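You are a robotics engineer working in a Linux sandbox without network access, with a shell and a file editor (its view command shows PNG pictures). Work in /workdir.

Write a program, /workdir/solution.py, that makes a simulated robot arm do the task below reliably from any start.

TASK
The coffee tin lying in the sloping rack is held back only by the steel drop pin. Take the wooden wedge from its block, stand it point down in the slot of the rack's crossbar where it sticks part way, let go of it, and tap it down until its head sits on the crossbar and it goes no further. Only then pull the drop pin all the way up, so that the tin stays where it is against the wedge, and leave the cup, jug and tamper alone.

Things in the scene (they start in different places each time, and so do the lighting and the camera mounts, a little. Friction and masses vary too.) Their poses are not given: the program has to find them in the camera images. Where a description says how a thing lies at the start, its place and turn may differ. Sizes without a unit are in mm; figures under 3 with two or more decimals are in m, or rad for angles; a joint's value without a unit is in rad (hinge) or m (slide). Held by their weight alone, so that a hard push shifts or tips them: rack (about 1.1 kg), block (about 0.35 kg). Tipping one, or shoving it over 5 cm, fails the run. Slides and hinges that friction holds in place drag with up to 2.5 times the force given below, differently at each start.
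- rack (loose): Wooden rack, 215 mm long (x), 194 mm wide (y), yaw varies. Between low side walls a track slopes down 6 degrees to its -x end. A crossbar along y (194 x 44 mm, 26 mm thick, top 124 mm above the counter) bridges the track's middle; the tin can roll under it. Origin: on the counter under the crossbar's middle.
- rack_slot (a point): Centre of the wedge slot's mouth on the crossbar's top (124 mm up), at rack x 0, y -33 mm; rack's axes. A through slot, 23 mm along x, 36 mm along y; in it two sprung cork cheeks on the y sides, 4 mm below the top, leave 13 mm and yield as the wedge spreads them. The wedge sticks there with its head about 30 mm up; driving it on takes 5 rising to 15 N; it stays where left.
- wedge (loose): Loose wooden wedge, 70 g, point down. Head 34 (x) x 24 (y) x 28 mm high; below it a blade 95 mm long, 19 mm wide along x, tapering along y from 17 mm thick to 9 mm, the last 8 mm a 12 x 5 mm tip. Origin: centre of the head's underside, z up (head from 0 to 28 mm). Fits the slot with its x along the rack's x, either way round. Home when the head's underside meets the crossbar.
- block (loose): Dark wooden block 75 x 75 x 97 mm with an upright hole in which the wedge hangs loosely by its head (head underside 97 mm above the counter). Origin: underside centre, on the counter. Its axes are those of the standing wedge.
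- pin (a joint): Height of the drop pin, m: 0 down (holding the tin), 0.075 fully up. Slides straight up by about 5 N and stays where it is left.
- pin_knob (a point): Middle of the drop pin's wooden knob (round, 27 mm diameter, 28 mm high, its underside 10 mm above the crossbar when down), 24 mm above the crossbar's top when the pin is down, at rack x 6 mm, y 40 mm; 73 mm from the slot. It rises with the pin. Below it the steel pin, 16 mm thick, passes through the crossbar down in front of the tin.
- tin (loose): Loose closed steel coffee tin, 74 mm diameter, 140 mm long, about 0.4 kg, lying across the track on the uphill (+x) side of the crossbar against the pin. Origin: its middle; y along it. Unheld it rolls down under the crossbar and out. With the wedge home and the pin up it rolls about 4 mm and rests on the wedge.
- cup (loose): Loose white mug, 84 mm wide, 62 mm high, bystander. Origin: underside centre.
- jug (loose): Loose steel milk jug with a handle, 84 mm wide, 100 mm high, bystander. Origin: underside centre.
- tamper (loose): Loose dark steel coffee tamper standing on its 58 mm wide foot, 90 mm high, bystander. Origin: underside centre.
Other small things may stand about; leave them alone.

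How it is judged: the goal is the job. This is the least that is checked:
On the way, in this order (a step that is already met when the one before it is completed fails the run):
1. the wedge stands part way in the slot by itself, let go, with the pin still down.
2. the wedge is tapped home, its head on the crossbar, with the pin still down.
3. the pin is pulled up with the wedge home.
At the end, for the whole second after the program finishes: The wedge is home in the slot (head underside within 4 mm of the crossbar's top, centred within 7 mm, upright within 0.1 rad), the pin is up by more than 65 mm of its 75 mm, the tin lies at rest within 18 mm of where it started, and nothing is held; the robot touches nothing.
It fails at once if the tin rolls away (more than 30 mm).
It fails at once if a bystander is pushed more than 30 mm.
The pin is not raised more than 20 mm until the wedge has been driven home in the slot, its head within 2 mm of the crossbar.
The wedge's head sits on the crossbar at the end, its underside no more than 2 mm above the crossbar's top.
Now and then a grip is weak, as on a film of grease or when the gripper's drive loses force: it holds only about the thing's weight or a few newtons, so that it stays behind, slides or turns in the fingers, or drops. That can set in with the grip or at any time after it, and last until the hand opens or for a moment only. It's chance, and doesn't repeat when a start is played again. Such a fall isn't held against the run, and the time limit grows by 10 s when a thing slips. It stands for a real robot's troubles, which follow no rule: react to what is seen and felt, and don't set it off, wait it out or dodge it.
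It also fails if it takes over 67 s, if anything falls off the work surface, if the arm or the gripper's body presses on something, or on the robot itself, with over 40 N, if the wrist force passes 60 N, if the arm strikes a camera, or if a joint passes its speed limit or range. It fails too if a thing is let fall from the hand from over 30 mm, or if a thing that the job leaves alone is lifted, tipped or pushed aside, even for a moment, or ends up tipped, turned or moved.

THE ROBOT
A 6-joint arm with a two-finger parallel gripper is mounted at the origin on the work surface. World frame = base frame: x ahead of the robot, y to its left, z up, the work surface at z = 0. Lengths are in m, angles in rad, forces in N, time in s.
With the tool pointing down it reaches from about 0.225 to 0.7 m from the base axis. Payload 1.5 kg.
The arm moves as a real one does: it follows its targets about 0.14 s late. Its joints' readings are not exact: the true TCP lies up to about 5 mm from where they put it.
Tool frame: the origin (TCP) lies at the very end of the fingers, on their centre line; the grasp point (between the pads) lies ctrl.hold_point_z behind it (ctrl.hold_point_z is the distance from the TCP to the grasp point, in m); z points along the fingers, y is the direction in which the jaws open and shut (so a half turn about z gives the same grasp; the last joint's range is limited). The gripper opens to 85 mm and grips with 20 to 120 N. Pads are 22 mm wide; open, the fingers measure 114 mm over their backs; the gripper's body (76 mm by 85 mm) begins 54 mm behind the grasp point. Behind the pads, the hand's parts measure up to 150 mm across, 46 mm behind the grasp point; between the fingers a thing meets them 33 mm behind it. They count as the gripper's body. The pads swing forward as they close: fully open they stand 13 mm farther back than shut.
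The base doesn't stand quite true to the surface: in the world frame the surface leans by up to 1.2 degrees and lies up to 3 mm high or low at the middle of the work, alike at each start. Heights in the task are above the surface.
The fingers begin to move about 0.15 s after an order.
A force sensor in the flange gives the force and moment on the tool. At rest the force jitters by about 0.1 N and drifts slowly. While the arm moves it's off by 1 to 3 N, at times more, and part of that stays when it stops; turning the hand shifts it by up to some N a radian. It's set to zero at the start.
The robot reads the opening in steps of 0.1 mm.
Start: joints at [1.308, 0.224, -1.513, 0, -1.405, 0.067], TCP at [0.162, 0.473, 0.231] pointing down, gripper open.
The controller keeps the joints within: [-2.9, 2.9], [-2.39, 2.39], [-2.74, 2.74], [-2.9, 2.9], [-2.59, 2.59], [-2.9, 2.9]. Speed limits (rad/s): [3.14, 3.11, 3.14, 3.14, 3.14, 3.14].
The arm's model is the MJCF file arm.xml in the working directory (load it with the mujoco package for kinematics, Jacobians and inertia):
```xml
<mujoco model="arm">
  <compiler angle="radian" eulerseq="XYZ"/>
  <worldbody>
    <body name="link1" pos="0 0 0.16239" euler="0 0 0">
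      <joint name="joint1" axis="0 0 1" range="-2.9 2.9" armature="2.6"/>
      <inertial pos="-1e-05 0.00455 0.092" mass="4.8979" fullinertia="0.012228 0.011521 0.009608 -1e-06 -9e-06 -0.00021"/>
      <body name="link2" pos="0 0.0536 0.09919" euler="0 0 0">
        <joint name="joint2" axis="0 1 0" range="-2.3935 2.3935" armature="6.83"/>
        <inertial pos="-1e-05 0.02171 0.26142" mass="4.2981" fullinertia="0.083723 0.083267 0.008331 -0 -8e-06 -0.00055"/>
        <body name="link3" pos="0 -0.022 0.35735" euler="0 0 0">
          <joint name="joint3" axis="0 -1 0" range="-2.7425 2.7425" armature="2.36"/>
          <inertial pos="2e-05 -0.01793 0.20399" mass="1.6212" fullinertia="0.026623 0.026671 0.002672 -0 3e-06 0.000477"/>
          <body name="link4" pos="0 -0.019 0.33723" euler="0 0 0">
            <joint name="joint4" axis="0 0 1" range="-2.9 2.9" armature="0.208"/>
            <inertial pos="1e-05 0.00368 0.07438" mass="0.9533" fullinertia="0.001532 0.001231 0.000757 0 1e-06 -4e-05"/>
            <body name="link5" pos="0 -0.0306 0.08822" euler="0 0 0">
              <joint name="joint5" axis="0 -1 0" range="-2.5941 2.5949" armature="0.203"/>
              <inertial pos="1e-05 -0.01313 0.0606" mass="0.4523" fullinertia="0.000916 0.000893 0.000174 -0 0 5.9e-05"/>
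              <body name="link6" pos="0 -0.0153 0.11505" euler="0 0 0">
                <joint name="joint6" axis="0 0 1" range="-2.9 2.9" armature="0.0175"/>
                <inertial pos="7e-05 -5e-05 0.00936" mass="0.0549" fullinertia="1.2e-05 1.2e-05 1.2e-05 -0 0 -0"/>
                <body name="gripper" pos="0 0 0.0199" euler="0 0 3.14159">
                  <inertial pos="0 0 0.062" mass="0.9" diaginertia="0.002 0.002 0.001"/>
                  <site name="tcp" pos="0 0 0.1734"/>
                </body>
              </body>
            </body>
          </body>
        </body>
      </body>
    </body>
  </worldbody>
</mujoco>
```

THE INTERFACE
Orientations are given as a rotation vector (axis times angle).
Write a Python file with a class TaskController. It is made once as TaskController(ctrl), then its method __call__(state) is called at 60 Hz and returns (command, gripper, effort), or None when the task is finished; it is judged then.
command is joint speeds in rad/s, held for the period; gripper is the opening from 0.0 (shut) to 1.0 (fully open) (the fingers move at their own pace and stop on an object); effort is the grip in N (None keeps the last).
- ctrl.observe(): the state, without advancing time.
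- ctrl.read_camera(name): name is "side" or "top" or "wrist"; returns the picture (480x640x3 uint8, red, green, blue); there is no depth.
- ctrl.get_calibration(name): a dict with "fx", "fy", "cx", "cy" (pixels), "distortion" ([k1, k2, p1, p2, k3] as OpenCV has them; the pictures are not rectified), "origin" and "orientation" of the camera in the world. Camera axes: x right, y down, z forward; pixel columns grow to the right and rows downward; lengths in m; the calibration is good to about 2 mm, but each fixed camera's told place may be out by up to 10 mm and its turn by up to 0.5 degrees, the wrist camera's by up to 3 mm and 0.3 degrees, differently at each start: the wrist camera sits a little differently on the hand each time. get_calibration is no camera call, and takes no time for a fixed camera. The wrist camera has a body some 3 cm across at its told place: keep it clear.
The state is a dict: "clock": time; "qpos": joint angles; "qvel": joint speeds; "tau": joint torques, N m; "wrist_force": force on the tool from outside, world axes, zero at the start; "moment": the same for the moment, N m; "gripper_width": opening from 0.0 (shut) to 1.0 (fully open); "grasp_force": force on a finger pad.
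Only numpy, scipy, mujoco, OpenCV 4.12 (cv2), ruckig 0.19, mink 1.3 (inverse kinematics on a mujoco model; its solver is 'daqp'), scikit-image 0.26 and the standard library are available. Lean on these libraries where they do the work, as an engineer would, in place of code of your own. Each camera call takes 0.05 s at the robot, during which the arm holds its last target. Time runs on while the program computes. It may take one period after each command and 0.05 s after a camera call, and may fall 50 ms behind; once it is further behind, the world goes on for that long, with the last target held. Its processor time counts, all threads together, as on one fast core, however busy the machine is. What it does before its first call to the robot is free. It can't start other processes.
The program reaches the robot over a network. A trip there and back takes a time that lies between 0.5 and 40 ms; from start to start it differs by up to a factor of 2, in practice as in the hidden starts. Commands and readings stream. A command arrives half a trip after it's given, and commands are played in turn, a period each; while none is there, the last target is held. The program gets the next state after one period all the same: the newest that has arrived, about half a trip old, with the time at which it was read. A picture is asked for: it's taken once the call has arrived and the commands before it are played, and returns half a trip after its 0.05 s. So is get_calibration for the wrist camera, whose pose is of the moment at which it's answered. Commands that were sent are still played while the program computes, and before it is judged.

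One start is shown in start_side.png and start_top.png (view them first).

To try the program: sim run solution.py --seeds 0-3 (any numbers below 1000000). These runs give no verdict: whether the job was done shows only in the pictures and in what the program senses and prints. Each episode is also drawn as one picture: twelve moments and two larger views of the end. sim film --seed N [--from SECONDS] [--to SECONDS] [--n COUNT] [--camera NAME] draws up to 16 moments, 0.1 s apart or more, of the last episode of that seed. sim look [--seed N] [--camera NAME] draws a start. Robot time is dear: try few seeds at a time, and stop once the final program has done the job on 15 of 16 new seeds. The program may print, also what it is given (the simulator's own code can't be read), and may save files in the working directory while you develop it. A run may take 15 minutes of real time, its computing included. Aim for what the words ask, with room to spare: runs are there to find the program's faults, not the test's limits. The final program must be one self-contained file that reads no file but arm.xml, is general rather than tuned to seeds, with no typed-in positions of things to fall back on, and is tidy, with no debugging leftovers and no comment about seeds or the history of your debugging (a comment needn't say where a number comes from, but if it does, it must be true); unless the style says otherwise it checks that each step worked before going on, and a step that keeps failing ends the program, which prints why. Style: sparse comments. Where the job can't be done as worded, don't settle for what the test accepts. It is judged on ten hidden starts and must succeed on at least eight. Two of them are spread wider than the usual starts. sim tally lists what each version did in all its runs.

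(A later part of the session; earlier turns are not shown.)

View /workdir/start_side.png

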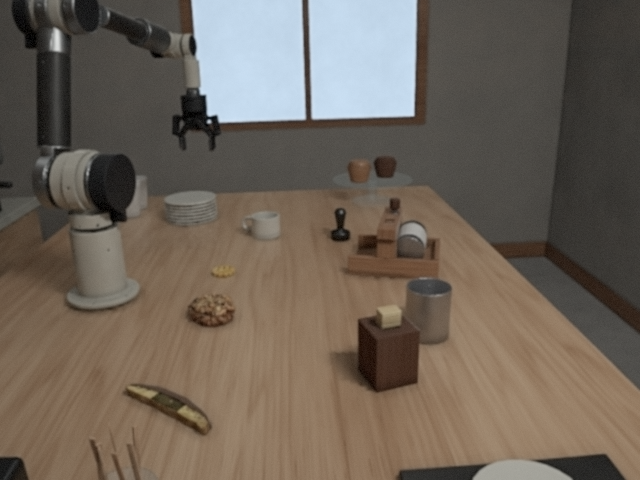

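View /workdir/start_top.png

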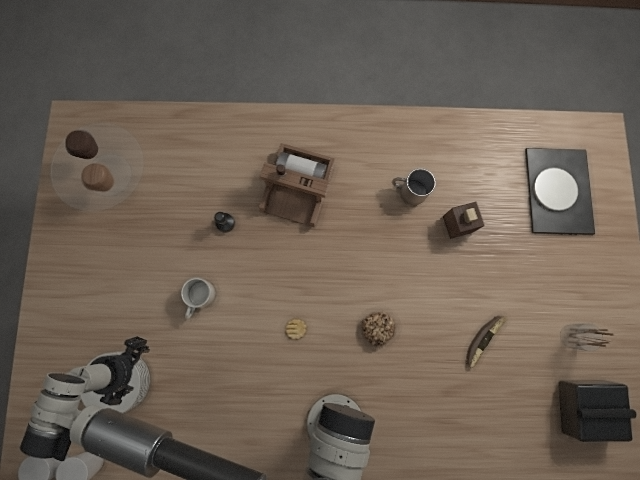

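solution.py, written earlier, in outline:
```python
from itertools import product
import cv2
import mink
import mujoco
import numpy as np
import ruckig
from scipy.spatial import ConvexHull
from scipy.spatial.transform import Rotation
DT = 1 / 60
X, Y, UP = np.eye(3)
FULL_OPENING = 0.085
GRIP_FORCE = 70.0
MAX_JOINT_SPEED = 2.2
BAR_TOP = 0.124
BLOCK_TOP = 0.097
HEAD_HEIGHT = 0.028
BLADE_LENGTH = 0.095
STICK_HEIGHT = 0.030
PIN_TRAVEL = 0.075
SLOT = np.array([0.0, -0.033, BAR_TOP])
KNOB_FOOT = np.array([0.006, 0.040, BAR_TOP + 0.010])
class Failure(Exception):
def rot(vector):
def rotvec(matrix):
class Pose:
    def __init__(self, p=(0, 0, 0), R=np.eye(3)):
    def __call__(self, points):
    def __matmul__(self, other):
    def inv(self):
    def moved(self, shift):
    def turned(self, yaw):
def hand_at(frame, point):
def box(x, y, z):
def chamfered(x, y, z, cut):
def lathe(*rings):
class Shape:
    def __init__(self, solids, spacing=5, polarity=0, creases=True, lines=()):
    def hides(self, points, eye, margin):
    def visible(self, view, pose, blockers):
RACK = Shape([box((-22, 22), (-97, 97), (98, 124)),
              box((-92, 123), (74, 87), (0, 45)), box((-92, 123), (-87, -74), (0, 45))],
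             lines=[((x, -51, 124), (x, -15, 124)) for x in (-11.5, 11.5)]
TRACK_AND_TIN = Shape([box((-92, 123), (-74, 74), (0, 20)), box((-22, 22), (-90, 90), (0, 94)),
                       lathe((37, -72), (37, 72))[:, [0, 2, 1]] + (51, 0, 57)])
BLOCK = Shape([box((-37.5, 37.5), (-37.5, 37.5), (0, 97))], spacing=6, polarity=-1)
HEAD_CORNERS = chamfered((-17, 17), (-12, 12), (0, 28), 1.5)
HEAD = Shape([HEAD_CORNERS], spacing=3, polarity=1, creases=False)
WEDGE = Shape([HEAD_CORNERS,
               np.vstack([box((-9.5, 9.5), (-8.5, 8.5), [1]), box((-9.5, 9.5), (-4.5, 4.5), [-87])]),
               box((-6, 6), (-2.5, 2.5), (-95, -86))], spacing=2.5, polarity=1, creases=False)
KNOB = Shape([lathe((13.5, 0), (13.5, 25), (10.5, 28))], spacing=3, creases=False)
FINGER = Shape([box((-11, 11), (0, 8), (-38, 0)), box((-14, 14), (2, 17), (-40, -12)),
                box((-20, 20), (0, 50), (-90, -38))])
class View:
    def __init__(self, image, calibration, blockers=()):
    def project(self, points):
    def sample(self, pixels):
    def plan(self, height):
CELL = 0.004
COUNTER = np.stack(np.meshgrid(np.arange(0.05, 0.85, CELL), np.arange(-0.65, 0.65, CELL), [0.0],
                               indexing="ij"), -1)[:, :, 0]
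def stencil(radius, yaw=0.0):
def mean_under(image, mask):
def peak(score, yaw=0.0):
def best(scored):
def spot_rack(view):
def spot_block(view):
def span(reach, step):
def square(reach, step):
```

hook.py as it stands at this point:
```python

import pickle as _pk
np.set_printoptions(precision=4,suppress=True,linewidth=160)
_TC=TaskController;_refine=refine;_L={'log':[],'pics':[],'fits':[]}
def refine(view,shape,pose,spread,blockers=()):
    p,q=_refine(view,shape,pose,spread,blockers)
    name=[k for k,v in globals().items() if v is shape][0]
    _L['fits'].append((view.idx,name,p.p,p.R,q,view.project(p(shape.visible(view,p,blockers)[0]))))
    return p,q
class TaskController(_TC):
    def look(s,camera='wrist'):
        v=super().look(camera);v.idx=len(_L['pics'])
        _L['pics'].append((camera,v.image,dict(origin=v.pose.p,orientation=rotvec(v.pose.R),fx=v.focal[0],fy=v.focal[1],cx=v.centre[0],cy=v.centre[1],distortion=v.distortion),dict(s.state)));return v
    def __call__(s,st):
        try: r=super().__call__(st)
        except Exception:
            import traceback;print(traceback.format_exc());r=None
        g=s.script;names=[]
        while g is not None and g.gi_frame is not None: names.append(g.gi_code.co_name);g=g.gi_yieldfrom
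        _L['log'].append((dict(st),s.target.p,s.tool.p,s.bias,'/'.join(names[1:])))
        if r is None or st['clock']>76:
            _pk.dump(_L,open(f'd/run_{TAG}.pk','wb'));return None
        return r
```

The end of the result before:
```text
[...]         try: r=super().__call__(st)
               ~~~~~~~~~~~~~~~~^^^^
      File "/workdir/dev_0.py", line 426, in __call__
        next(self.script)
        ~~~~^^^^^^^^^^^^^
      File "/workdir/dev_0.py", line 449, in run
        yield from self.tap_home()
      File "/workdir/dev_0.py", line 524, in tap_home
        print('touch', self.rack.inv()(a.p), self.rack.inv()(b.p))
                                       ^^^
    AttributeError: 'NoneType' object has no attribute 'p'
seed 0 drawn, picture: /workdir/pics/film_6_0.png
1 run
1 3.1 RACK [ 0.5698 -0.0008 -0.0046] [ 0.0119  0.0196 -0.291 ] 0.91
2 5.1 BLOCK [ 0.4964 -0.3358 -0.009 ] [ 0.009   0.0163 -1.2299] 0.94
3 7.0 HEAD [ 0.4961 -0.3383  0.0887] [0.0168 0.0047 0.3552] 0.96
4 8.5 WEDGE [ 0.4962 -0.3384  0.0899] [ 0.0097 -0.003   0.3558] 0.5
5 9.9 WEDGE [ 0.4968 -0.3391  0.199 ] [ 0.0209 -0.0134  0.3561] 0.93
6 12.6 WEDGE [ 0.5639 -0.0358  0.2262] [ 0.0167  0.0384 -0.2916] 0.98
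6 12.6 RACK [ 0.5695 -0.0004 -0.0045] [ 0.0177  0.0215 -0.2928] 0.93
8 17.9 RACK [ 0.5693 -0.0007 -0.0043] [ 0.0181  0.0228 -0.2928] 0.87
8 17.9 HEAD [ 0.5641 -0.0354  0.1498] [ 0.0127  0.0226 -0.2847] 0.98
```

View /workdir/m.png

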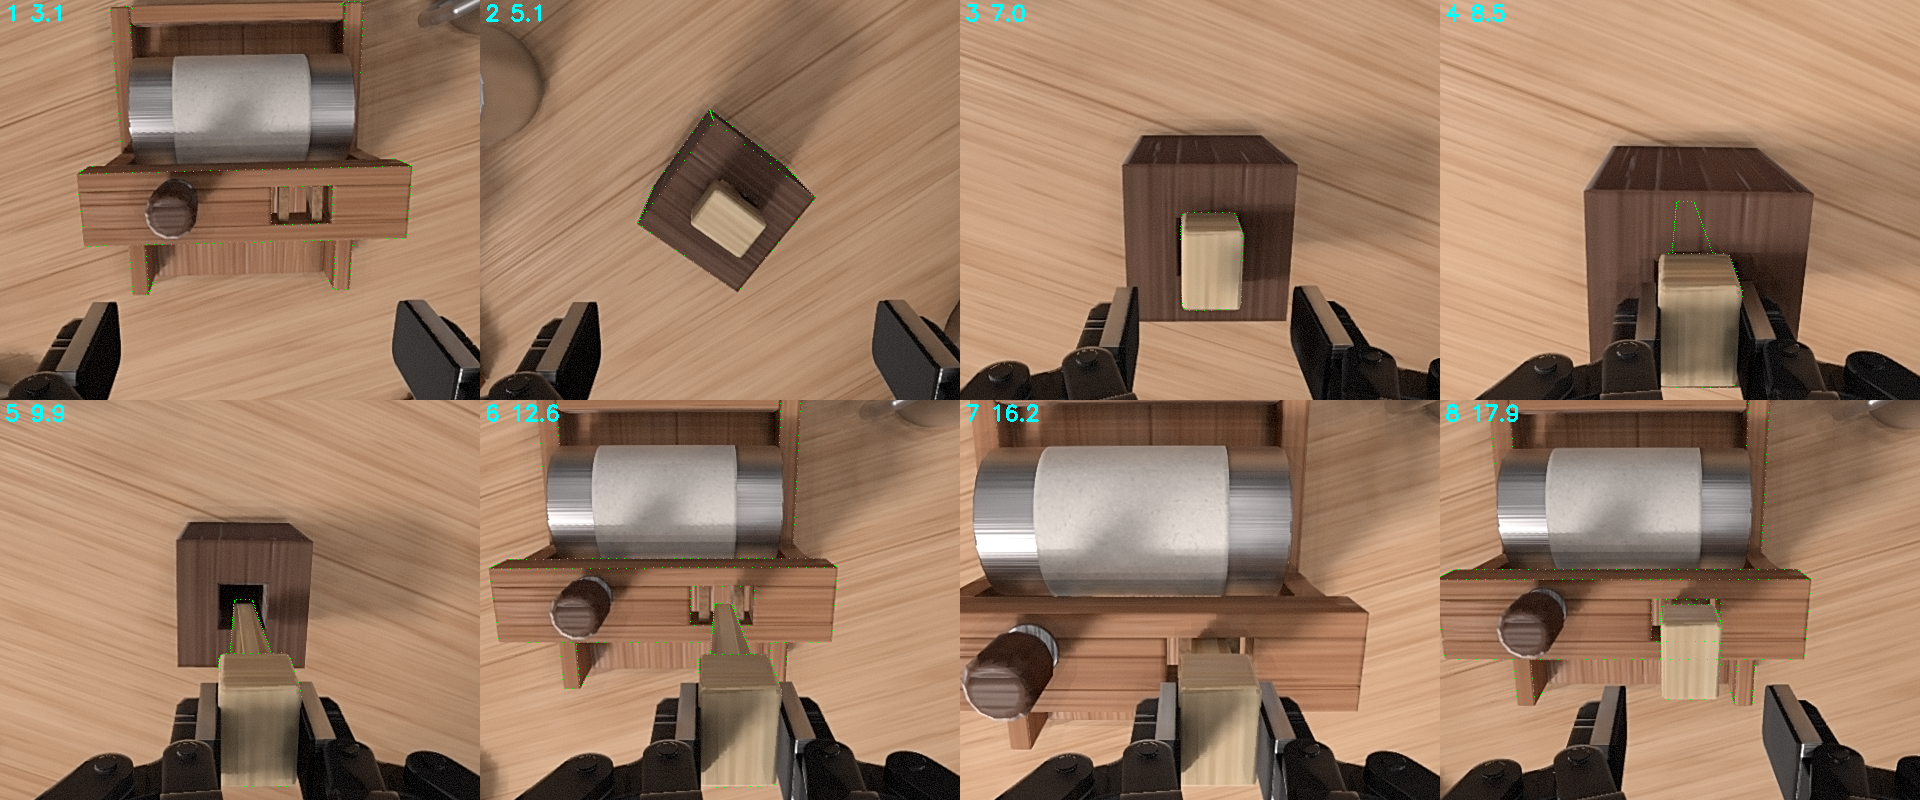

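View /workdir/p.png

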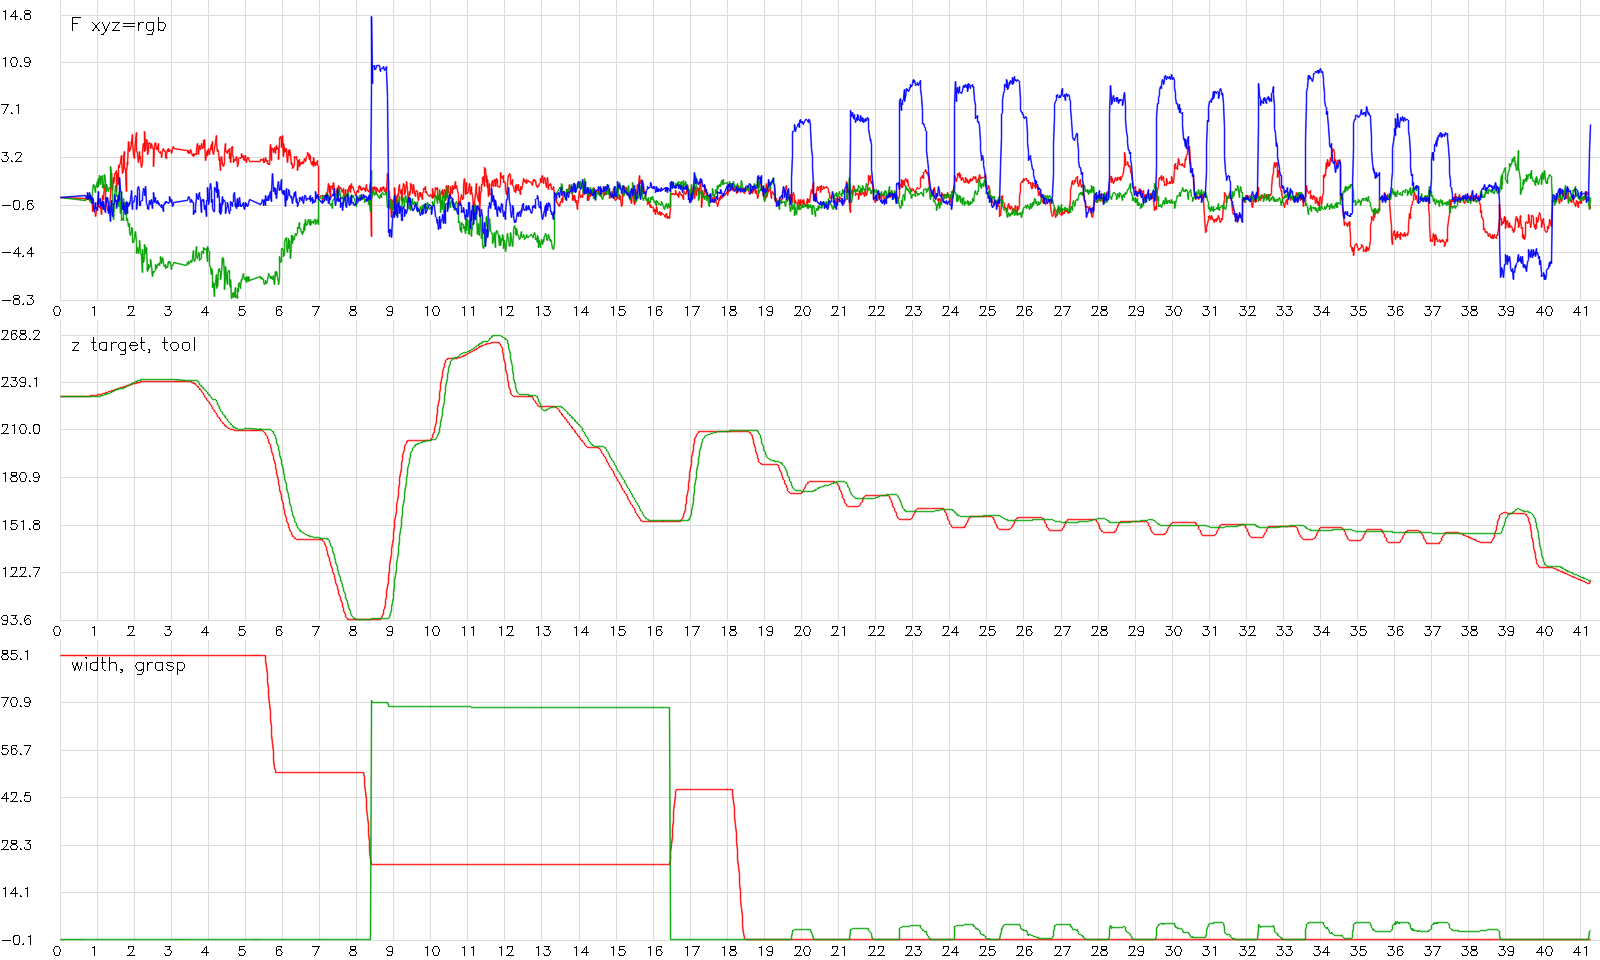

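```bash
cd /workdir; sed -i "s#'/'.join(names\[1:\])))#'/'.join(names[1:]),s.q.copy(),s.target.R))#" hook.py; cat > t5.py <<'E'
from solution import *
import pickle
np.set_printoptions(precision=2,suppress=True,linewidth=190)
D=pickle.load(open('d/run_0.pk','rb'));L=D['log'];a=Arm()
f=[f for f in D['fits'] if f[1]=='RACK'][-1];R=hand_at(Pose(f[2],f[3]),SLOT).R
t0=None
for l in L[::4]:
    s=l[0];t=s['clock']
    if 19<t<24.3 or 36.5<t<42:
        q=a.inverse(Pose(l[1],R),s['qpos'],5)
        a.forward(s['qpos']);mujoco.mj_forward(a.model,a.data);J=np.zeros((3,6));mujoco.mj_jacSite(a.model,a.data,J,None,0)
        if t0 is None:t0=s['wrist_force']
        F=s['wrist_force']-t0;k=[1,2,4]
        print(f'{t:.2f} {l[1][2]*1e3:.1f}',(l[2]-l[1])*1e3,'F',F,'dq',(s['qpos']-q)[k]*1e3,'JF',(J.T@F)[k],'tau',(s['tau']-a.data.qfrc_bias)[k],round(s['grasp_force'],1))
E
python t5.py
```

```text
19.03 189.2 [0.57 0.2  5.86] F [0. 0. 0.] dq [-6.35  5.43 -6.54] JF [0. 0. 0.] tau [11.64 -4.32  1.64] 0.0
19.10 189.2 [0.35 0.2  3.41] F [0.22 0.26 0.44] dq [-3.93  2.85 -3.46] JF [-0.27  0.27  0.06] tau [11.06 -5.73  1.66] 0.0
19.17 189.2 [0.5  0.21 2.48] F [0.24 0.64 0.44] dq [-2.69  2.3  -1.99] JF [-0.26  0.27  0.07] tau [12.06 -6.8   1.66] 0.0
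19.23 189.2 [ 0.6  -0.    2.04] F [-0.18  1.03  0.88] dq [-2.07  2.1  -1.23] JF [-0.49  0.29 -0.07] tau [12.84 -7.11  1.67] 0.0
19.30 189.2 [ 0.54 -0.2   1.68] F [-0.52  0.35  0.31] dq [-1.68  1.77 -0.87] JF [-0.14 -0.08 -0.17] tau [13.05 -7.06  1.7 ] 0.0
19.37 188.2 [ 0.49 -0.28  2.34] F [-0.75 -0.12 -0.12] dq [-1.88  3.06 -2.72] JF [ 0.12 -0.34 -0.23] tau [13.06 -7.02  1.71] 0.0
19.43 184.8 [ 0.53 -0.35  5.36] F [-0.29  0.39  0.54] dq [-3.42  8.21 -9.59] JF [-0.28  0.1  -0.1 ] tau [13.88 -7.9   1.82] 0.0
19.50 180.8 [ 0.75 -0.44  8.21] F [-0.    0.32  0.82] dq [ -5.05  12.84 -15.35] JF [-0.46  0.33 -0.01] tau [15.29 -9.08  1.88] 0.0
19.57 176.8 [ 0.82 -0.53  9.46] F [ 0.5  -0.08  1.06] dq [ -5.92  14.68 -17.93] JF [-0.64  0.63  0.15] tau [15.17 -8.51  1.82] 0.0
19.63 173.0 [ 0.6  -0.62  9.35] F [-0.2   0.83  0.86] dq [ -5.99  14.34 -18.44] JF [-0.47  0.27 -0.07] tau [14.21 -7.57  1.82] 0.0
19.70 171.3 [ 0.34 -0.67  6.94] F [ 0.07 -0.48 -0.04] dq [ -4.54  10.51 -13.98] JF [0.02 0.01 0.02] tau [13.3  -6.91  1.77] 0.0
19.77 171.2 [ 0.18 -0.71  3.56] F [-0.01 -0.34  5.88] dq [-2.41  5.27 -6.98] JF [-3.32  2.4  -0.04] tau [13.02 -6.8   1.71] 2.8
19.83 171.2 [ 0.33 -0.7   2.  ] F [-0.41 -0.21  5.88] dq [-1.43  2.87 -3.02] JF [-3.28  2.23 -0.16] tau [14.77 -8.16  1.77] 3.0
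19.90 171.2 [ 0.51 -0.7   1.58] F [-0.9  -0.13  6.3 ] dq [-1.25  2.1  -1.38] JF [-3.48  2.2  -0.31] tau [15.82 -8.83  1.86] 3.0
19.97 171.2 [ 0.61 -0.69  1.5 ] F [-0.38 -0.37  6.82] dq [-1.28  1.86 -0.76] JF [-3.82  2.63 -0.15] tau [15.93 -9.    1.89] 3.0
20.03 172.1 [ 0.63 -0.69  0.48] F [-0.46 -0.18  6.64] dq [-0.65  0.27  1.61] JF [-3.71  2.52 -0.18] tau [15.89 -9.    1.89] 3.0
20.10 175.1 [ 0.58 -0.63 -2.51] F [-0.84 -0.07  6.81] dq [ 1.2  -4.41  8.17] JF [-3.77  2.43 -0.3 ] tau [14.28 -7.43  1.51] 3.0
20.17 177.7 [ 0.52 -0.58 -5.09] F [-0.71  0.04  6.78] dq [ 2.75 -8.51 13.81] JF [-3.76  2.47 -0.26] tau [ 9.54 -2.08  0.04] 3.0
20.23 178.2 [ 0.5  -0.56 -5.56] F [ 0.01 -0.18  6.36] dq [ 3.03 -9.26 14.8 ] JF [-3.59  2.6  -0.03] tau [ 4.87  3.89 -1.87] 2.9
20.30 178.2 [-0.38 -0.54 -5.59] F [0.48 0.02 3.04] dq [ 3.1  -9.26 11.96] JF [-1.75  1.43  0.13] tau [ 2.29  7.38 -1.95] 1.1
20.37 178.2 [-1.23 -0.49 -5.09] F [-0.5  -0.89  0.83] dq [ 3.14 -8.06  7.63] JF [-0.42  0.14 -0.15] tau [-0.63  8.05 -1.52] 0.0
20.43 178.2 [-1.13 -0.5  -4.17] F [ 0.68 -0.39  0.09] dq [ 3.15 -5.81  4.96] JF [-0.11  0.32  0.21] tau [-3.59  7.19 -1.61] 0.0
20.50 178.2 [-0.66 -0.51 -3.26] F [ 0.69 -0.19 -0.06] dq [ 3.11 -3.67  3.63] JF [-0.03  0.26  0.22] tau [-6.58  6.74 -1.63] 0.0
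20.57 178.2 [-0.41 -0.51 -2.7 ] F [ 0.43 -0.05  0.01] dq [ 3.12 -2.29  2.64] JF [-0.04  0.18  0.13] tau [-9.62  6.86 -1.64] 0.0
20.63 178.2 [-0.3  -0.5  -2.36] F [ 0.55 -0.17 -0.35] dq [ 3.14 -1.44  1.89] JF [0.15 0.08 0.17] tau [-12.68   7.03  -1.64] 0.0
20.70 178.2 [-0.22 -0.49 -2.12] F [ 0.6   0.24 -0.44] dq [ 3.13 -0.86  1.38] JF [0.2  0.06 0.19] tau [-14.86   7.1   -1.64] 0.0
20.77 178.2 [-0.11 -0.51 -1.54] F [-0.1   0.31  0.25] dq [ 2.38 -0.49  1.02] JF [-0.13  0.06 -0.03] tau [-13.09   7.27  -1.65] 0.0
20.83 178.2 [ 0.04 -0.52 -0.8 ] F [-0.11 -0.28  0.98] dq [ 1.33 -0.12  0.76] JF [-0.54  0.36 -0.04] tau [-12.12   7.07  -1.62] 0.0
20.90 178.2 [ 0.17 -0.53 -0.23] F [-0.22 -0.07 -0.18] dq [0.56 0.19 0.56] JF [ 0.12 -0.16 -0.07] tau [-11.93   7.04  -1.66] 0.0
20.97 177.2 [ 0.23 -0.54  1.04] F [-0.17 -0.03 -0.3 ] dq [-0.48  1.83 -1.71] JF [ 0.18 -0.19 -0.05] tau [-12.05   7.03  -1.62] 0.0
21.03 173.8 [ 0.32 -0.6   4.52] F [-0.14  0.21  0.05] dq [-2.68  7.21 -9.11] JF [-0.02 -0.04 -0.04] tau [-11.31   5.42  -1.23] 0.0
21.10 169.8 [ 0.4  -0.7   8.53] F [-0.47  0.31  0.3 ] dq [ -5.23  13.41 -17.85] JF [-0.13 -0.07 -0.15] tau [-6.03 -1.11  0.63] 0.0
21.17 165.9 [ 0.99 -0.78 12.39] F [-0.44  0.33  1.03] dq [ -7.79  19.26 -24.56] JF [-0.55  0.24 -0.14] tau [ 2.37 -9.95  2.3 ] 0.0
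21.23 163.5 [ 2.42 -0.88 13.14] F [ 0.89 -0.28  0.92] dq [ -9.44  18.87 -20.05] JF [-0.6   0.74  0.27] tau [12.83 -9.77  1.68] 0.0
21.30 163.2 [ 2.07 -0.89 10.02] F [-0.86  1.15 -0.01] dq [ -9.06  11.85 -11.81] JF [ 0.08 -0.37 -0.27] tau [16.71 -6.68  1.65] 0.0
21.37 163.2 [ 1.56 -0.91  6.9 ] F [ 0.06 -0.    7.18] dq [-7.29  6.74 -6.11] JF [-4.06  2.95 -0.01] tau [16.27 -7.65  1.58] 3.2
21.43 163.2 [ 1.51 -0.92  5.29] F [0.55 0.37 6.66] dq [-5.76  4.92 -3.37] JF [-3.81  2.94  0.14] tau [14.81 -8.7   1.56] 3.4
21.50 163.2 [ 1.56 -0.92  4.82] F [0.1  0.54 6.62] dq [-5.19  4.58 -2.58] JF [-3.75  2.74  0.  ] tau [15.76 -9.4   1.64] 3.4
21.57 163.7 [ 1.61 -0.91  4.29] F [0.36 0.77 6.67] dq [-4.79  3.85 -1.32] JF [-3.81  2.87  0.08] tau [16.3  -9.55  1.72] 3.4
21.63 166.3 [ 1.55 -0.85  1.66] F [0.12 0.33 6.57] dq [-3.05 -0.13  4.42] JF [-3.72  2.73  0.01] tau [15.26 -8.71  1.55] 3.4
21.70 169.3 [ 1.49 -0.79 -1.31] F [-0.11  0.4   6.59] dq [-1.1  -4.64 10.87] JF [-3.71  2.64 -0.06] tau [10.88 -4.36  0.34] 3.4
21.77 170.2 [ 1.47 -0.78 -2.21] F [0.35 0.79 6.84] dq [-0.53 -6.03 12.83] JF [-3.9   2.93  0.08] tau [ 5.37  1.71 -1.68] 3.4
21.83 170.2 [ 0.87 -0.76 -2.25] F [1.23 0.63 5.47] dq [-0.47 -6.06 10.94] JF [-3.2   2.73  0.35] tau [ 2.7   5.31 -2.  ] 2.5
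21.90 170.2 [ 0.14 -0.72 -2.19] F [1.07 0.39 2.74] dq [-0.45 -5.92  8.38] JF [-1.64  1.55  0.31] tau [ 2.31  6.35 -2.06] 1.1
21.97 170.2 [-0.61 -0.71 -1.86] F [-0.45  0.51  0.4 ] dq [-0.4  -5.09  4.86] JF [-0.18 -0.03 -0.14] tau [ 2.35  7.56 -1.5 ] 0.0
22.03 170.2 [-0.63 -0.7  -1.36] F [-0.18  0.47  0.65] dq [-0.4  -3.88  3.15] JF [-0.35  0.19 -0.06] tau [ 2.29  7.38 -1.62] 0.0
22.10 170.2 [-0.32 -0.71 -0.8 ] F [-0.28  0.02  0.72] dq [-0.4  -2.52  2.34] JF [-0.38  0.18 -0.09] tau [ 2.22  7.   -1.64] 0.0
22.17 170.2 [-0.09 -0.71 -0.39] F [-0.17 -0.02  0.21] dq [-0.38 -1.48  1.72] JF [-0.1   0.02 -0.05] tau [ 2.08  6.95 -1.63] 0.0
22.23 170.2 [ 0.03 -0.69 -0.12] F [-0.5   0.34  0.26] dq [-0.39 -0.85  1.26] JF [-0.1  -0.1  -0.16] tau [ 1.97  7.05 -1.64] 0.0
22.30 170.2 [ 0.1  -0.7   0.07] F [-0.14  0.46  0.02] dq [-0.41 -0.41  0.89] JF [ 0.   -0.05 -0.05] tau [ 1.84  7.11 -1.63] 0.0
22.37 169.2 [ 0.19 -0.31  1.12] F [-0.05  1.16  0.44] dq [-1.01  1.36 -1.43] JF [-0.24  0.15 -0.03] tau [ 1.77  7.07 -1.64] 0.0
22.43 165.8 [ 0.29 -0.02  4.52] F [0.33 0.8  0.42] dq [-3.21  6.6  -8.84] JF [-0.26  0.3   0.09] tau [ 3.38  5.74 -1.27] 0.0
22.50 161.8 [0.38 0.04 8.52] F [0.19 0.47 0.11] dq [ -5.91  12.56 -17.5 ] JF [-0.08  0.12  0.06] tau [ 9.39 -0.37  0.55] 0.0
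22.57 157.9 [ 0.94  0.04 12.42] F [ 0.01 -0.19  1.18] dq [ -8.63  18.32 -24.46] JF [-0.67  0.49 -0.  ] tau [16.82 -9.52  2.35] 0.0
22.63 155.5 [ 2.52  0.06 12.61] F [-0.09 -0.37  0.75] dq [ -8.85  18.55 -19.94] JF [-0.42  0.27 -0.03] tau [ 17.31 -10.27   1.68] 0.0
22.70 155.2 [2.73 0.06 9.06] F [1.23 0.04 7.65] dq [ -6.58  13.09 -11.21] JF [-4.45  3.63  0.35] tau [16.63 -9.29  1.33] 3.7
22.77 155.2 [2.22 0.09 6.08] F [0.75 0.32 8.78] dq [-4.48  8.73 -6.28] JF [-5.04  3.88  0.19] tau [15.18 -8.56  1.34] 4.0
22.83 155.2 [2.17 0.12 4.95] F [1.16 0.97 8.92] dq [-3.58  7.23 -4.11] JF [-5.16  4.1   0.31] tau [16.02 -9.57  1.39] 4.0
22.90 155.2 [2.27 0.1  4.77] F [0.61 0.66 8.77] dq [-3.43  7.   -3.42] JF [-5.03  3.82  0.15] tau [ 17.03 -10.17   1.5 ] 4.0
22.97 155.7 [2.31 0.14 4.28] F [0.27 0.19 9.08] dq [-3.09  6.27 -2.15] JF [-5.16  3.8   0.05] tau [ 17.05 -10.32   1.55] 4.2
23.03 158.3 [2.26 0.2  1.65] F [0.33 0.53 9.35] dq [-1.21  2.46  3.54] JF [-5.32  3.93  0.06] tau [15.96 -9.47  1.38] 4.2
23.10 161.3 [ 2.2   0.26 -1.32] F [0.42 0.72 9.2 ] dq [ 0.86 -1.89  9.96] JF [-5.25  3.91  0.09] tau [11.26 -5.3   0.18] 4.2
23.17 162.2 [ 2.19  0.27 -2.22] F [0.54 0.51 9.21] dq [ 1.48 -3.22 11.94] JF [-5.27  3.96  0.13] tau [ 5.35  0.52 -1.81] 4.2
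23.23 162.2 [ 1.66  0.29 -2.24] F [1.44 0.65 8.19] dq [ 1.53 -3.21 10.22] JF [-4.78  3.93  0.4 ] tau [ 2.52  4.   -2.22] 3.4
23.30 162.2 [ 0.92  0.33 -2.26] F [1.8  0.92 6.02] dq [ 1.56 -3.26  7.91] JF [-3.58  3.19  0.52] tau [ 1.82  5.22 -2.14] 2.6
23.37 162.2 [ 0.62  0.34 -2.24] F [1.83 0.93 5.44] dq [ 1.54 -3.22  6.88] JF [-3.26  2.97  0.53] tau [ 1.67  5.07 -2.16] 2.3
23.43 162.2 [ 0.4   0.35 -2.09] F [1.61 1.03 2.16] dq [ 1.59 -2.82  5.62] JF [-1.38  1.54  0.48] tau [ 0.15  5.79 -2.14] 0.7
23.50 162.2 [-0.36  0.35 -2.06] F [0.22 0.6  0.44] dq [ 1.64 -2.71  3.02] JF [-0.27  0.27  0.06] tau [-1.62  7.21 -1.59] 0.1
23.57 162.2 [-0.6   0.35 -1.91] F [ 0.48 -0.05  0.24] dq [ 1.64 -2.37  1.79] JF [-0.18  0.3   0.15] tau [-3.42  7.51 -1.59] 0.0
23.63 162.2 [-0.39  0.37 -1.61] F [ 0.12 -0.46  0.24] dq [ 1.66 -1.61  1.43] JF [-0.15  0.15  0.04] tau [-5.25  7.17 -1.64] 0.0
23.70 162.2 [-0.19  0.34 -1.31] F [-0.27 -0.38  0.93] dq [ 1.66 -0.86  1.06] JF [-0.5   0.26 -0.09] tau [-7.11  7.05 -1.65] 0.0
23.77 162.2 [-0.07  0.34 -1.1 ] F [-0.18 -0.32  0.29] dq [ 1.65 -0.36  0.77] JF [-0.15  0.05 -0.05] tau [-8.9   7.06 -1.63] 0.0
23.83 161.7 [-0.01  0.34 -0.49] F [ 0.03 -0.43  0.22] dq [ 1.3   0.64 -0.52] JF [-0.13  0.11  0.01] tau [-10.72   7.09  -1.63] 0.0
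23.90 158.8 [0.09 0.27 2.44] F [-0.01 -0.1   0.21] dq [-0.69  5.01 -6.81] JF [-0.12  0.08 -0.  ] tau [-11.49   6.5   -1.45] 0.0
23.97 154.8 [0.16 0.19 6.41] F [-0.23 -0.07  0.07] dq [ -3.54  10.73 -15.39] JF [-0.01 -0.07 -0.07] tau [-7.92  1.74 -0.04] 0.0
24.03 151.3 [0.35 0.12 9.93] F [-0.78 -0.47 -0.14] dq [ -6.16  15.7  -22.58] JF [ 0.16 -0.38 -0.24] tau [-0.43 -7.04  2.41] 0.0
24.10 150.2 [ 2.16  0.04 10.3 ] F [0.44 0.23 0.73] dq [ -7.02  15.51 -16.78] JF [-0.46  0.48  0.13] tau [ 8.63 -9.94  1.66] 0.0
24.17 150.2 [ 2.94 -0.    8.53] F [ 1.05 -0.16  8.23] dq [-7.09 11.13 -8.28] JF [-4.77  3.79  0.3 ] tau [ 15.13 -10.01   1.11] 4.1
24.23 150.2 [ 2.89 -0.03  7.44] F [ 1.51 -0.51  8.91] dq [-7.16  8.37 -4.69] JF [-5.2   4.26  0.44] tau [16.07 -9.44  1.29] 4.2
36.57 148.2 [ 0.74 -0.13 -1.13] F [ 1.89 -0.56  6.04] dq [ 0.47 -2.08  5.53] JF [-3.63  3.25  0.56] tau [-7.65  4.76 -2.19] 2.6
36.63 148.2 [ 0.69 -0.13 -1.12] F [ 1.87 -0.61  6.18] dq [ 0.45 -2.09  5.34] JF [-3.7   3.29  0.55] tau [-7.69  4.89 -2.24] 2.6
36.70 147.7 [ 0.68 -0.13 -0.63] F [ 1.91 -0.76  6.11] dq [ 0.07 -1.4   4.23] JF [-3.67  3.29  0.56] tau [-7.72  4.9  -2.3 ] 2.6
36.77 145.0 [ 0.72 -0.19  2.11] F [ 1.86 -0.97  5.68] dq [-2.06  2.34 -1.68] JF [-3.42  3.09  0.55] tau [-6.53  4.06 -2.06] 2.6
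36.83 141.6 [ 0.79 -0.27  5.47] F [ 1.74 -0.48  5.87] dq [-4.71  6.89 -8.9 ] JF [-3.51  3.11  0.51] tau [-1.15 -0.07 -0.81] 2.6
36.90 140.2 [ 0.83 -0.3   6.82] F [ 1.87 -0.83  6.  ] dq [ -5.79   8.69 -11.77] JF [-3.6   3.22  0.55] tau [ 6.33 -6.16  1.37] 2.6
36.97 140.2 [ 1.38 -0.29  6.83] F [-1.65 -0.44  6.44] dq [-5.85  8.68 -9.98] JF [-3.45  1.88 -0.54] tau [ 10.63 -10.09   2.05] 2.9
37.03 140.2 [ 1.69 -0.31  6.63] F [-1.01 -0.96  9.05] dq [-5.92  8.1  -8.18] JF [-5.    3.21 -0.34] tau [11.7  -9.78  2.21] 4.6
37.10 140.2 [ 1.92 -0.32  6.45] F [-1.09 -1.17 10.35] dq [-5.92  7.66 -6.83] JF [-5.73  3.7  -0.37] tau [11.94 -9.93  2.19] 4.8
37.17 140.3 [ 1.98 -0.33  6.31] F [-1.59 -0.97 10.66] dq [-5.88  7.38 -6.22] JF [-5.84  3.61 -0.53] tau [ 12.01 -10.03   2.24] 4.9
37.23 141.8 [ 1.95 -0.29  4.8 ] F [-1.73 -0.8  11.28] dq [-4.7   5.3  -2.89] JF [-6.18  3.8  -0.57] tau [ 11.79 -10.03   2.26] 5.2
37.30 145.0 [ 1.91 -0.23  1.63] F [-1.48 -1.25 11.14] dq [-2.16  1.07  3.92] JF [-6.13  3.85 -0.49] tau [ 8.63 -7.87  1.62] 5.2
37.37 147.0 [ 1.87 -0.2  -0.43] F [-1.77 -1.04 11.3 ] dq [-0.56 -1.74  8.33] JF [-6.18  3.79 -0.58] tau [ 2.03 -2.74 -0.06] 5.2
37.43 147.2 [ 1.77 -0.2  -0.62] F [-0.58 -1.16 10.88] dq [-0.39 -1.98  8.42] JF [-6.08  4.14 -0.22] tau [-3.2   1.89 -1.53] 5.0
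37.50 147.2 [ 1.18 -0.17 -0.67] F [ 1.66 -1.84  7.43] dq [-0.34 -2.05  6.6 ] JF [-4.39  3.72  0.49] tau [-4.8   3.82 -1.91] 3.4
37.57 147.2 [ 0.92 -0.15 -0.67] F [ 1.79 -1.49  5.83] dq [-0.33 -2.05  5.78] JF [-3.5   3.13  0.53] tau [-5.17  4.49 -2.14] 2.9
37.63 147.2 [ 0.81 -0.13 -0.67] F [ 2.28 -1.52  5.77] dq [-0.32 -2.04  5.4 ] JF [-3.52  3.31  0.68] tau [-5.26  4.73 -2.23] 2.7
37.70 147.2 [ 0.78 -0.15 -0.67] F [ 1.84 -1.52  5.57] dq [-0.31 -2.03  5.28] JF [-3.36  3.04  0.55] tau [-5.3   4.84 -2.27] 2.7
37.77 146.7 [ 0.75 -0.15 -0.17] F [ 1.53 -1.67  5.53] dq [-0.7  -1.34  4.06] JF [-3.3   2.9   0.45] tau [-5.23  4.8  -2.23] 2.6
37.83 146.0 [ 0.76 -0.17  0.5 ] F [ 2.04 -1.43  5.82] dq [-1.21 -0.41  2.64] JF [-3.52  3.23  0.61] tau [-4.3   4.11 -2.06] 2.6
37.90 145.4 [ 0.77 -0.19  1.18] F [ 1.69 -1.51  6.  ] dq [-1.76  0.47  1.19] JF [-3.58  3.15  0.5 ] tau [-2.81  2.92 -1.63] 2.6
37.97 144.7 [ 0.78 -0.21  1.84] F [ 1.56 -1.68  5.72] dq [-2.28  1.39 -0.23] JF [-3.41  2.98  0.46] tau [-1.23  1.53 -1.11] 2.6
38.03 144.0 [ 0.81 -0.21  2.5 ] F [ 2.08 -1.38  5.48] dq [-2.79  2.3  -1.64] JF [-3.34  3.11  0.62] tau [ 0.38  0.1  -0.56] 2.6
38.10 143.4 [ 0.82 -0.23  3.18] F [ 1.96 -1.57  6.3 ] dq [-3.33  3.19 -3.07] JF [-3.78  3.39  0.58] tau [ 2.03 -1.33  0.01] 2.6
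38.17 142.7 [ 0.82 -0.25  3.84] F [ 2.03 -1.69  5.74] dq [-3.85  4.08 -4.51] JF [-3.48  3.2   0.61] tau [ 3.7  -2.75  0.61] 2.6
38.23 142.0 [ 0.84 -0.26  4.51] F [ 1.86 -1.66  5.78] dq [-4.4   4.97 -5.93] JF [-3.48  3.14  0.55] tau [ 5.32 -4.2   1.18] 2.6
38.30 141.4 [ 0.96 -0.28  5.16] F [ 1.28 -1.24  5.58] dq [-4.92  5.84 -6.95] JF [-3.3   2.8   0.37] tau [ 7.01 -5.61  1.37] 2.6
38.37 141.2 [ 1.18 -0.28  5.31] F [ 0.37 -1.42  6.44] dq [-5.07  6.03 -6.57] JF [-3.68  2.76  0.09] tau [ 8.61 -7.02  1.75] 2.7
38.43 141.2 [ 1.31 -0.28  5.3 ] F [-0.55 -1.4   6.77] dq [-5.05  6.03 -6.15] JF [-3.76  2.49 -0.19] tau [ 9.3  -7.73  1.98] 2.8
38.50 141.2 [ 1.35 -0.29  5.28] F [-0.85 -1.04  6.59] dq [-5.05  5.99 -5.96] JF [-3.62  2.29 -0.29] tau [ 9.46 -7.96  2.1 ] 2.9
38.57 141.2 [ 1.38 -0.29  5.28] F [-0.92 -0.85  6.78] dq [-5.03  6.02 -5.89] JF [-3.73  2.34 -0.31] tau [ 9.5  -8.05  2.14] 2.9
38.63 142.2 [ 1.36 -0.25  4.32] F [-1.32 -0.71  6.56] dq [-4.28  4.71 -3.81] JF [-3.56  2.07 -0.43] tau [ 9.43 -8.05  2.14] 2.9
38.70 146.3 [ 1.3  -0.18  0.18] F [-1.18 -1.02  6.47] dq [-1.01 -0.89  5.12] JF [-3.52  2.1  -0.39] tau [ 7.25 -6.54  1.73] 2.9
38.77 152.4 [ 1.17 -0.05 -5.87] F [-1.06 -1.04  6.6 ] dq [ 3.59 -9.3  18.11] JF [-3.61  2.2  -0.35] tau [-1.15 -0.17 -0.23] 2.9
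38.83 157.4 [  0.61   0.07 -10.81] F [ 1.39 -0.94  2.92] dq [  7.32 -16.2   27.1 ] JF [-1.81  1.78  0.42] tau [-13.85   8.35  -2.39] 1.2
38.90 159.1 [ -1.11   0.19 -10.52] F [ 0.    0.05 -0.24] dq [  7.67 -15.06  19.91] JF [ 0.14 -0.1   0.  ] tau [-17.5   10.28  -1.62] 0.0
38.97 159.2 [-0.97  0.23 -6.11] F [0.04 0.93 0.3 ] dq [ 4.8  -8.29  9.9 ] JF [-0.17  0.13  0.  ] tau [-12.84   6.52  -1.47] 0.0
39.03 159.2 [ 0.37  1.13 -2.25] F [ 0.11 -0.24  0.32] dq [ 2.45 -2.05  4.62] JF [-0.19  0.18  0.03] tau [-9.78  4.86 -1.62] 0.0
39.10 159.1 [ 1.94  5.39 -0.49] F [-0.45  1.36  0.95] dq [3.42 3.62 1.3 ] JF [-0.49  0.19 -0.15] tau [-11.12   5.46  -1.61] 0.0
39.17 159.0 [ 4.28 13.6   0.21] F [-0.53  1.81 -0.08] dq [ 7.08 10.44 -1.35] JF [ 0.1  -0.27 -0.17] tau [-14.68   2.15  -1.59] 0.0
39.23 158.8 [ 7.35 21.14  1.54] F [-0.69  1.89 -0.32] dq [10.2  18.03 -3.43] JF [ 0.26 -0.44 -0.23] tau [-16.53  -7.11  -1.26] 0.0
39.30 158.7 [ 9.09 23.36  3.09] F [0.03 0.89 0.5 ] dq [10.37 22.09 -5.08] JF [-0.28  0.2  -0.  ] tau [-14.64 -10.94  -0.53] 0.0
39.37 158.6 [ 7.27 19.42  3.01] F [-0.2   0.58  0.79] dq [ 7.63 18.08 -6.02] JF [-0.42  0.22 -0.08] tau [-12.25  -8.01   0.4 ] 0.0
39.43 158.6 [ 3.73 11.78  2.21] F [-0.48 -0.57  1.  ] dq [ 3.82 10.85 -6.32] JF [-0.51  0.22 -0.14] tau [-10.85  -5.79   1.35] 0.0
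39.50 158.6 [0.89 5.13 1.61] F [-1.41 -0.11  0.31] dq [ 0.96  5.38 -6.3 ] JF [-0.03 -0.47 -0.43] tau [-10.39  -5.45   2.1 ] 0.0
39.57 157.6 [0.24 1.69 2.28] F [ 0.03  0.45 -0.13] dq [-1.01  4.32 -6.14] JF [ 0.07 -0.05 -0.  ] tau [-10.99  -6.22   1.66] 0.0
39.63 153.2 [0.33 0.53 6.45] F [0.13 0.44 1.06] dq [ -4.53   9.72 -14.08] JF [-0.6   0.47  0.02] tau [-10.03  -7.68   1.8 ] 0.0
39.70 145.1 [ 0.83  0.21 13.7 ] F [0.53 0.36 1.15] dq [-10.85  18.86 -27.55] JF [-0.69  0.67  0.15] tau [-0.66 -9.53  2.03] 0.0
39.77 136.0 [ 1.52 -0.04 20.3 ] F [-0.44 -0.12  1.21] dq [-18.28  24.96 -37.18] JF [-0.63  0.3  -0.14] tau [ 18.19 -10.14   2.07] 0.0
39.83 129.0 [ 1.92 -0.23 21.97] F [0.37 0.28 1.23] dq [-21.94  24.18 -36.93] JF [-0.72  0.64  0.1 ] tau [23.22 -9.38  1.96] 0.0
39.90 126.0 [ 1.41 -0.26 16.33] F [ 0.58 -0.03  0.97] dq [-17.51  16.41 -26.28] JF [-0.61  0.64  0.17] tau [16.79 -6.74  1.76] 0.0
39.97 125.6 [ 0.34 -0.22  8.23] F [-0.49 -0.36 -0.66] dq [ -9.65   7.2  -13.35] JF [ 0.42 -0.47 -0.14] tau [ 9.33 -4.27  1.57] 0.0
40.03 125.6 [-0.34 -0.19  2.99] F [-0.39  0.79 -0.87] dq [-3.97  2.04 -5.63] JF [ 0.54 -0.55 -0.14] tau [ 7.24 -4.24  1.62] 0.0
40.10 125.6 [-0.22 -0.52  1.21] F [-0.85 -0.12 -0.12] dq [-1.63  0.75 -2.28] JF [ 0.18 -0.43 -0.26] tau [ 9.67 -5.83  1.66] 0.0
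40.17 125.6 [ 0.18 -0.59  1.04] F [0.06 0.44 0.5 ] dq [-1.32  0.77 -0.87] JF [-0.28  0.21  0.  ] tau [12.24 -6.19  1.67] 0.0
40.23 125.6 [ 0.33 -0.63  1.03] F [ 0.   -0.    0.42] dq [-1.31  0.77 -0.36] JF [-0.23  0.17 -0.  ] tau [12.68 -6.23  1.69] 0.0
40.30 125.3 [ 0.41 -0.65  1.37] F [-0.38  0.14  0.54] dq [-1.6   1.21 -0.89] JF [-0.25  0.04 -0.12] tau [13.24 -6.31  1.68] 0.0
40.37 124.6 [ 0.48 -0.69  2.04] F [-0.09  0.21  0.7 ] dq [-2.21  2.02 -2.12] JF [-0.38  0.23 -0.04] tau [14.66 -6.8   1.72] 0.0
40.43 123.9 [ 0.72 -0.74  2.63] F [-0.44  0.26  1.1 ] dq [-2.7   2.82 -2.73] JF [-0.55  0.23 -0.15] tau [14.87 -8.01  1.71] 0.0
40.50 123.3 [ 0.77 -0.74  2.61] F [-0.35  0.13  0.73] dq [-2.44  3.14 -2.94] JF [-0.36  0.13 -0.12] tau [13.49 -7.52  1.68] 0.0
40.57 122.6 [ 0.46 -0.73  2.23] F [0.19 0.61 0.45] dq [-2.09  2.68 -3.12] JF [-0.27  0.24  0.04] tau [12.96 -6.84  1.73] 0.0
40.63 121.9 [ 0.29 -0.74  2.01] F [-0.16  0.51  1.09] dq [-1.88  2.4  -3.16] JF [-0.58  0.33 -0.07] tau [12.93 -6.81  1.71] 0.0
40.70 121.3 [ 0.29 -0.75  1.99] F [0.06 0.09 0.94] dq [-1.85  2.4  -3.14] JF [-0.53  0.39  0.01] tau [13.08 -6.97  1.73] 0.0
40.77 120.6 [ 0.29 -0.78  1.99] F [-0.45  0.38  0.61] dq [-1.84  2.4  -3.13] JF [-0.27  0.02 -0.15] tau [13.19 -7.02  1.72] 0.0
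40.83 119.9 [ 0.33 -0.79  2.04] F [-0.41  0.65  0.22] dq [-1.9   2.45 -3.13] JF [-0.06 -0.13 -0.15] tau [13.25 -7.01  1.7 ] 0.0
40.90 119.3 [ 0.31 -0.8   2.04] F [-0.34  0.31  1.09] dq [-1.92  2.42 -3.13] JF [-0.55  0.26 -0.12] tau [13.22 -7.01  1.71] 0.0
40.97 118.6 [ 0.31 -0.82  2.04] F [-0.43  0.31  0.66] dq [-1.93  2.41 -3.14] JF [-0.3   0.05 -0.15] tau [13.22 -7.    1.68] 0.0
41.03 117.9 [ 0.3  -0.83  2.03] F [-0.57  0.42  0.88] dq [-1.94  2.38 -3.14] JF [-0.4   0.07 -0.19] tau [13.21 -7.    1.71] 0.0
41.10 117.3 [ 0.31 -0.85  2.05] F [-0.27  0.1   0.77] dq [-1.97  2.38 -3.14] JF [-0.39  0.17 -0.09] tau [13.23 -7.    1.72] 0.0
41.17 116.6 [ 0.32 -0.65  2.03] F [0.19 0.2  0.05] dq [-1.95  2.38 -3.16] JF [-0.05  0.1   0.05] tau [13.2  -6.99  1.7 ] 0.0
41.23 115.9 [ 0.38 -0.37  2.04] F [ 0.32 -0.24  0.27] dq [-1.94  2.38 -3.1 ] JF [-0.2   0.26  0.1 ] tau [13.21 -7.01  1.72] 0.0
```

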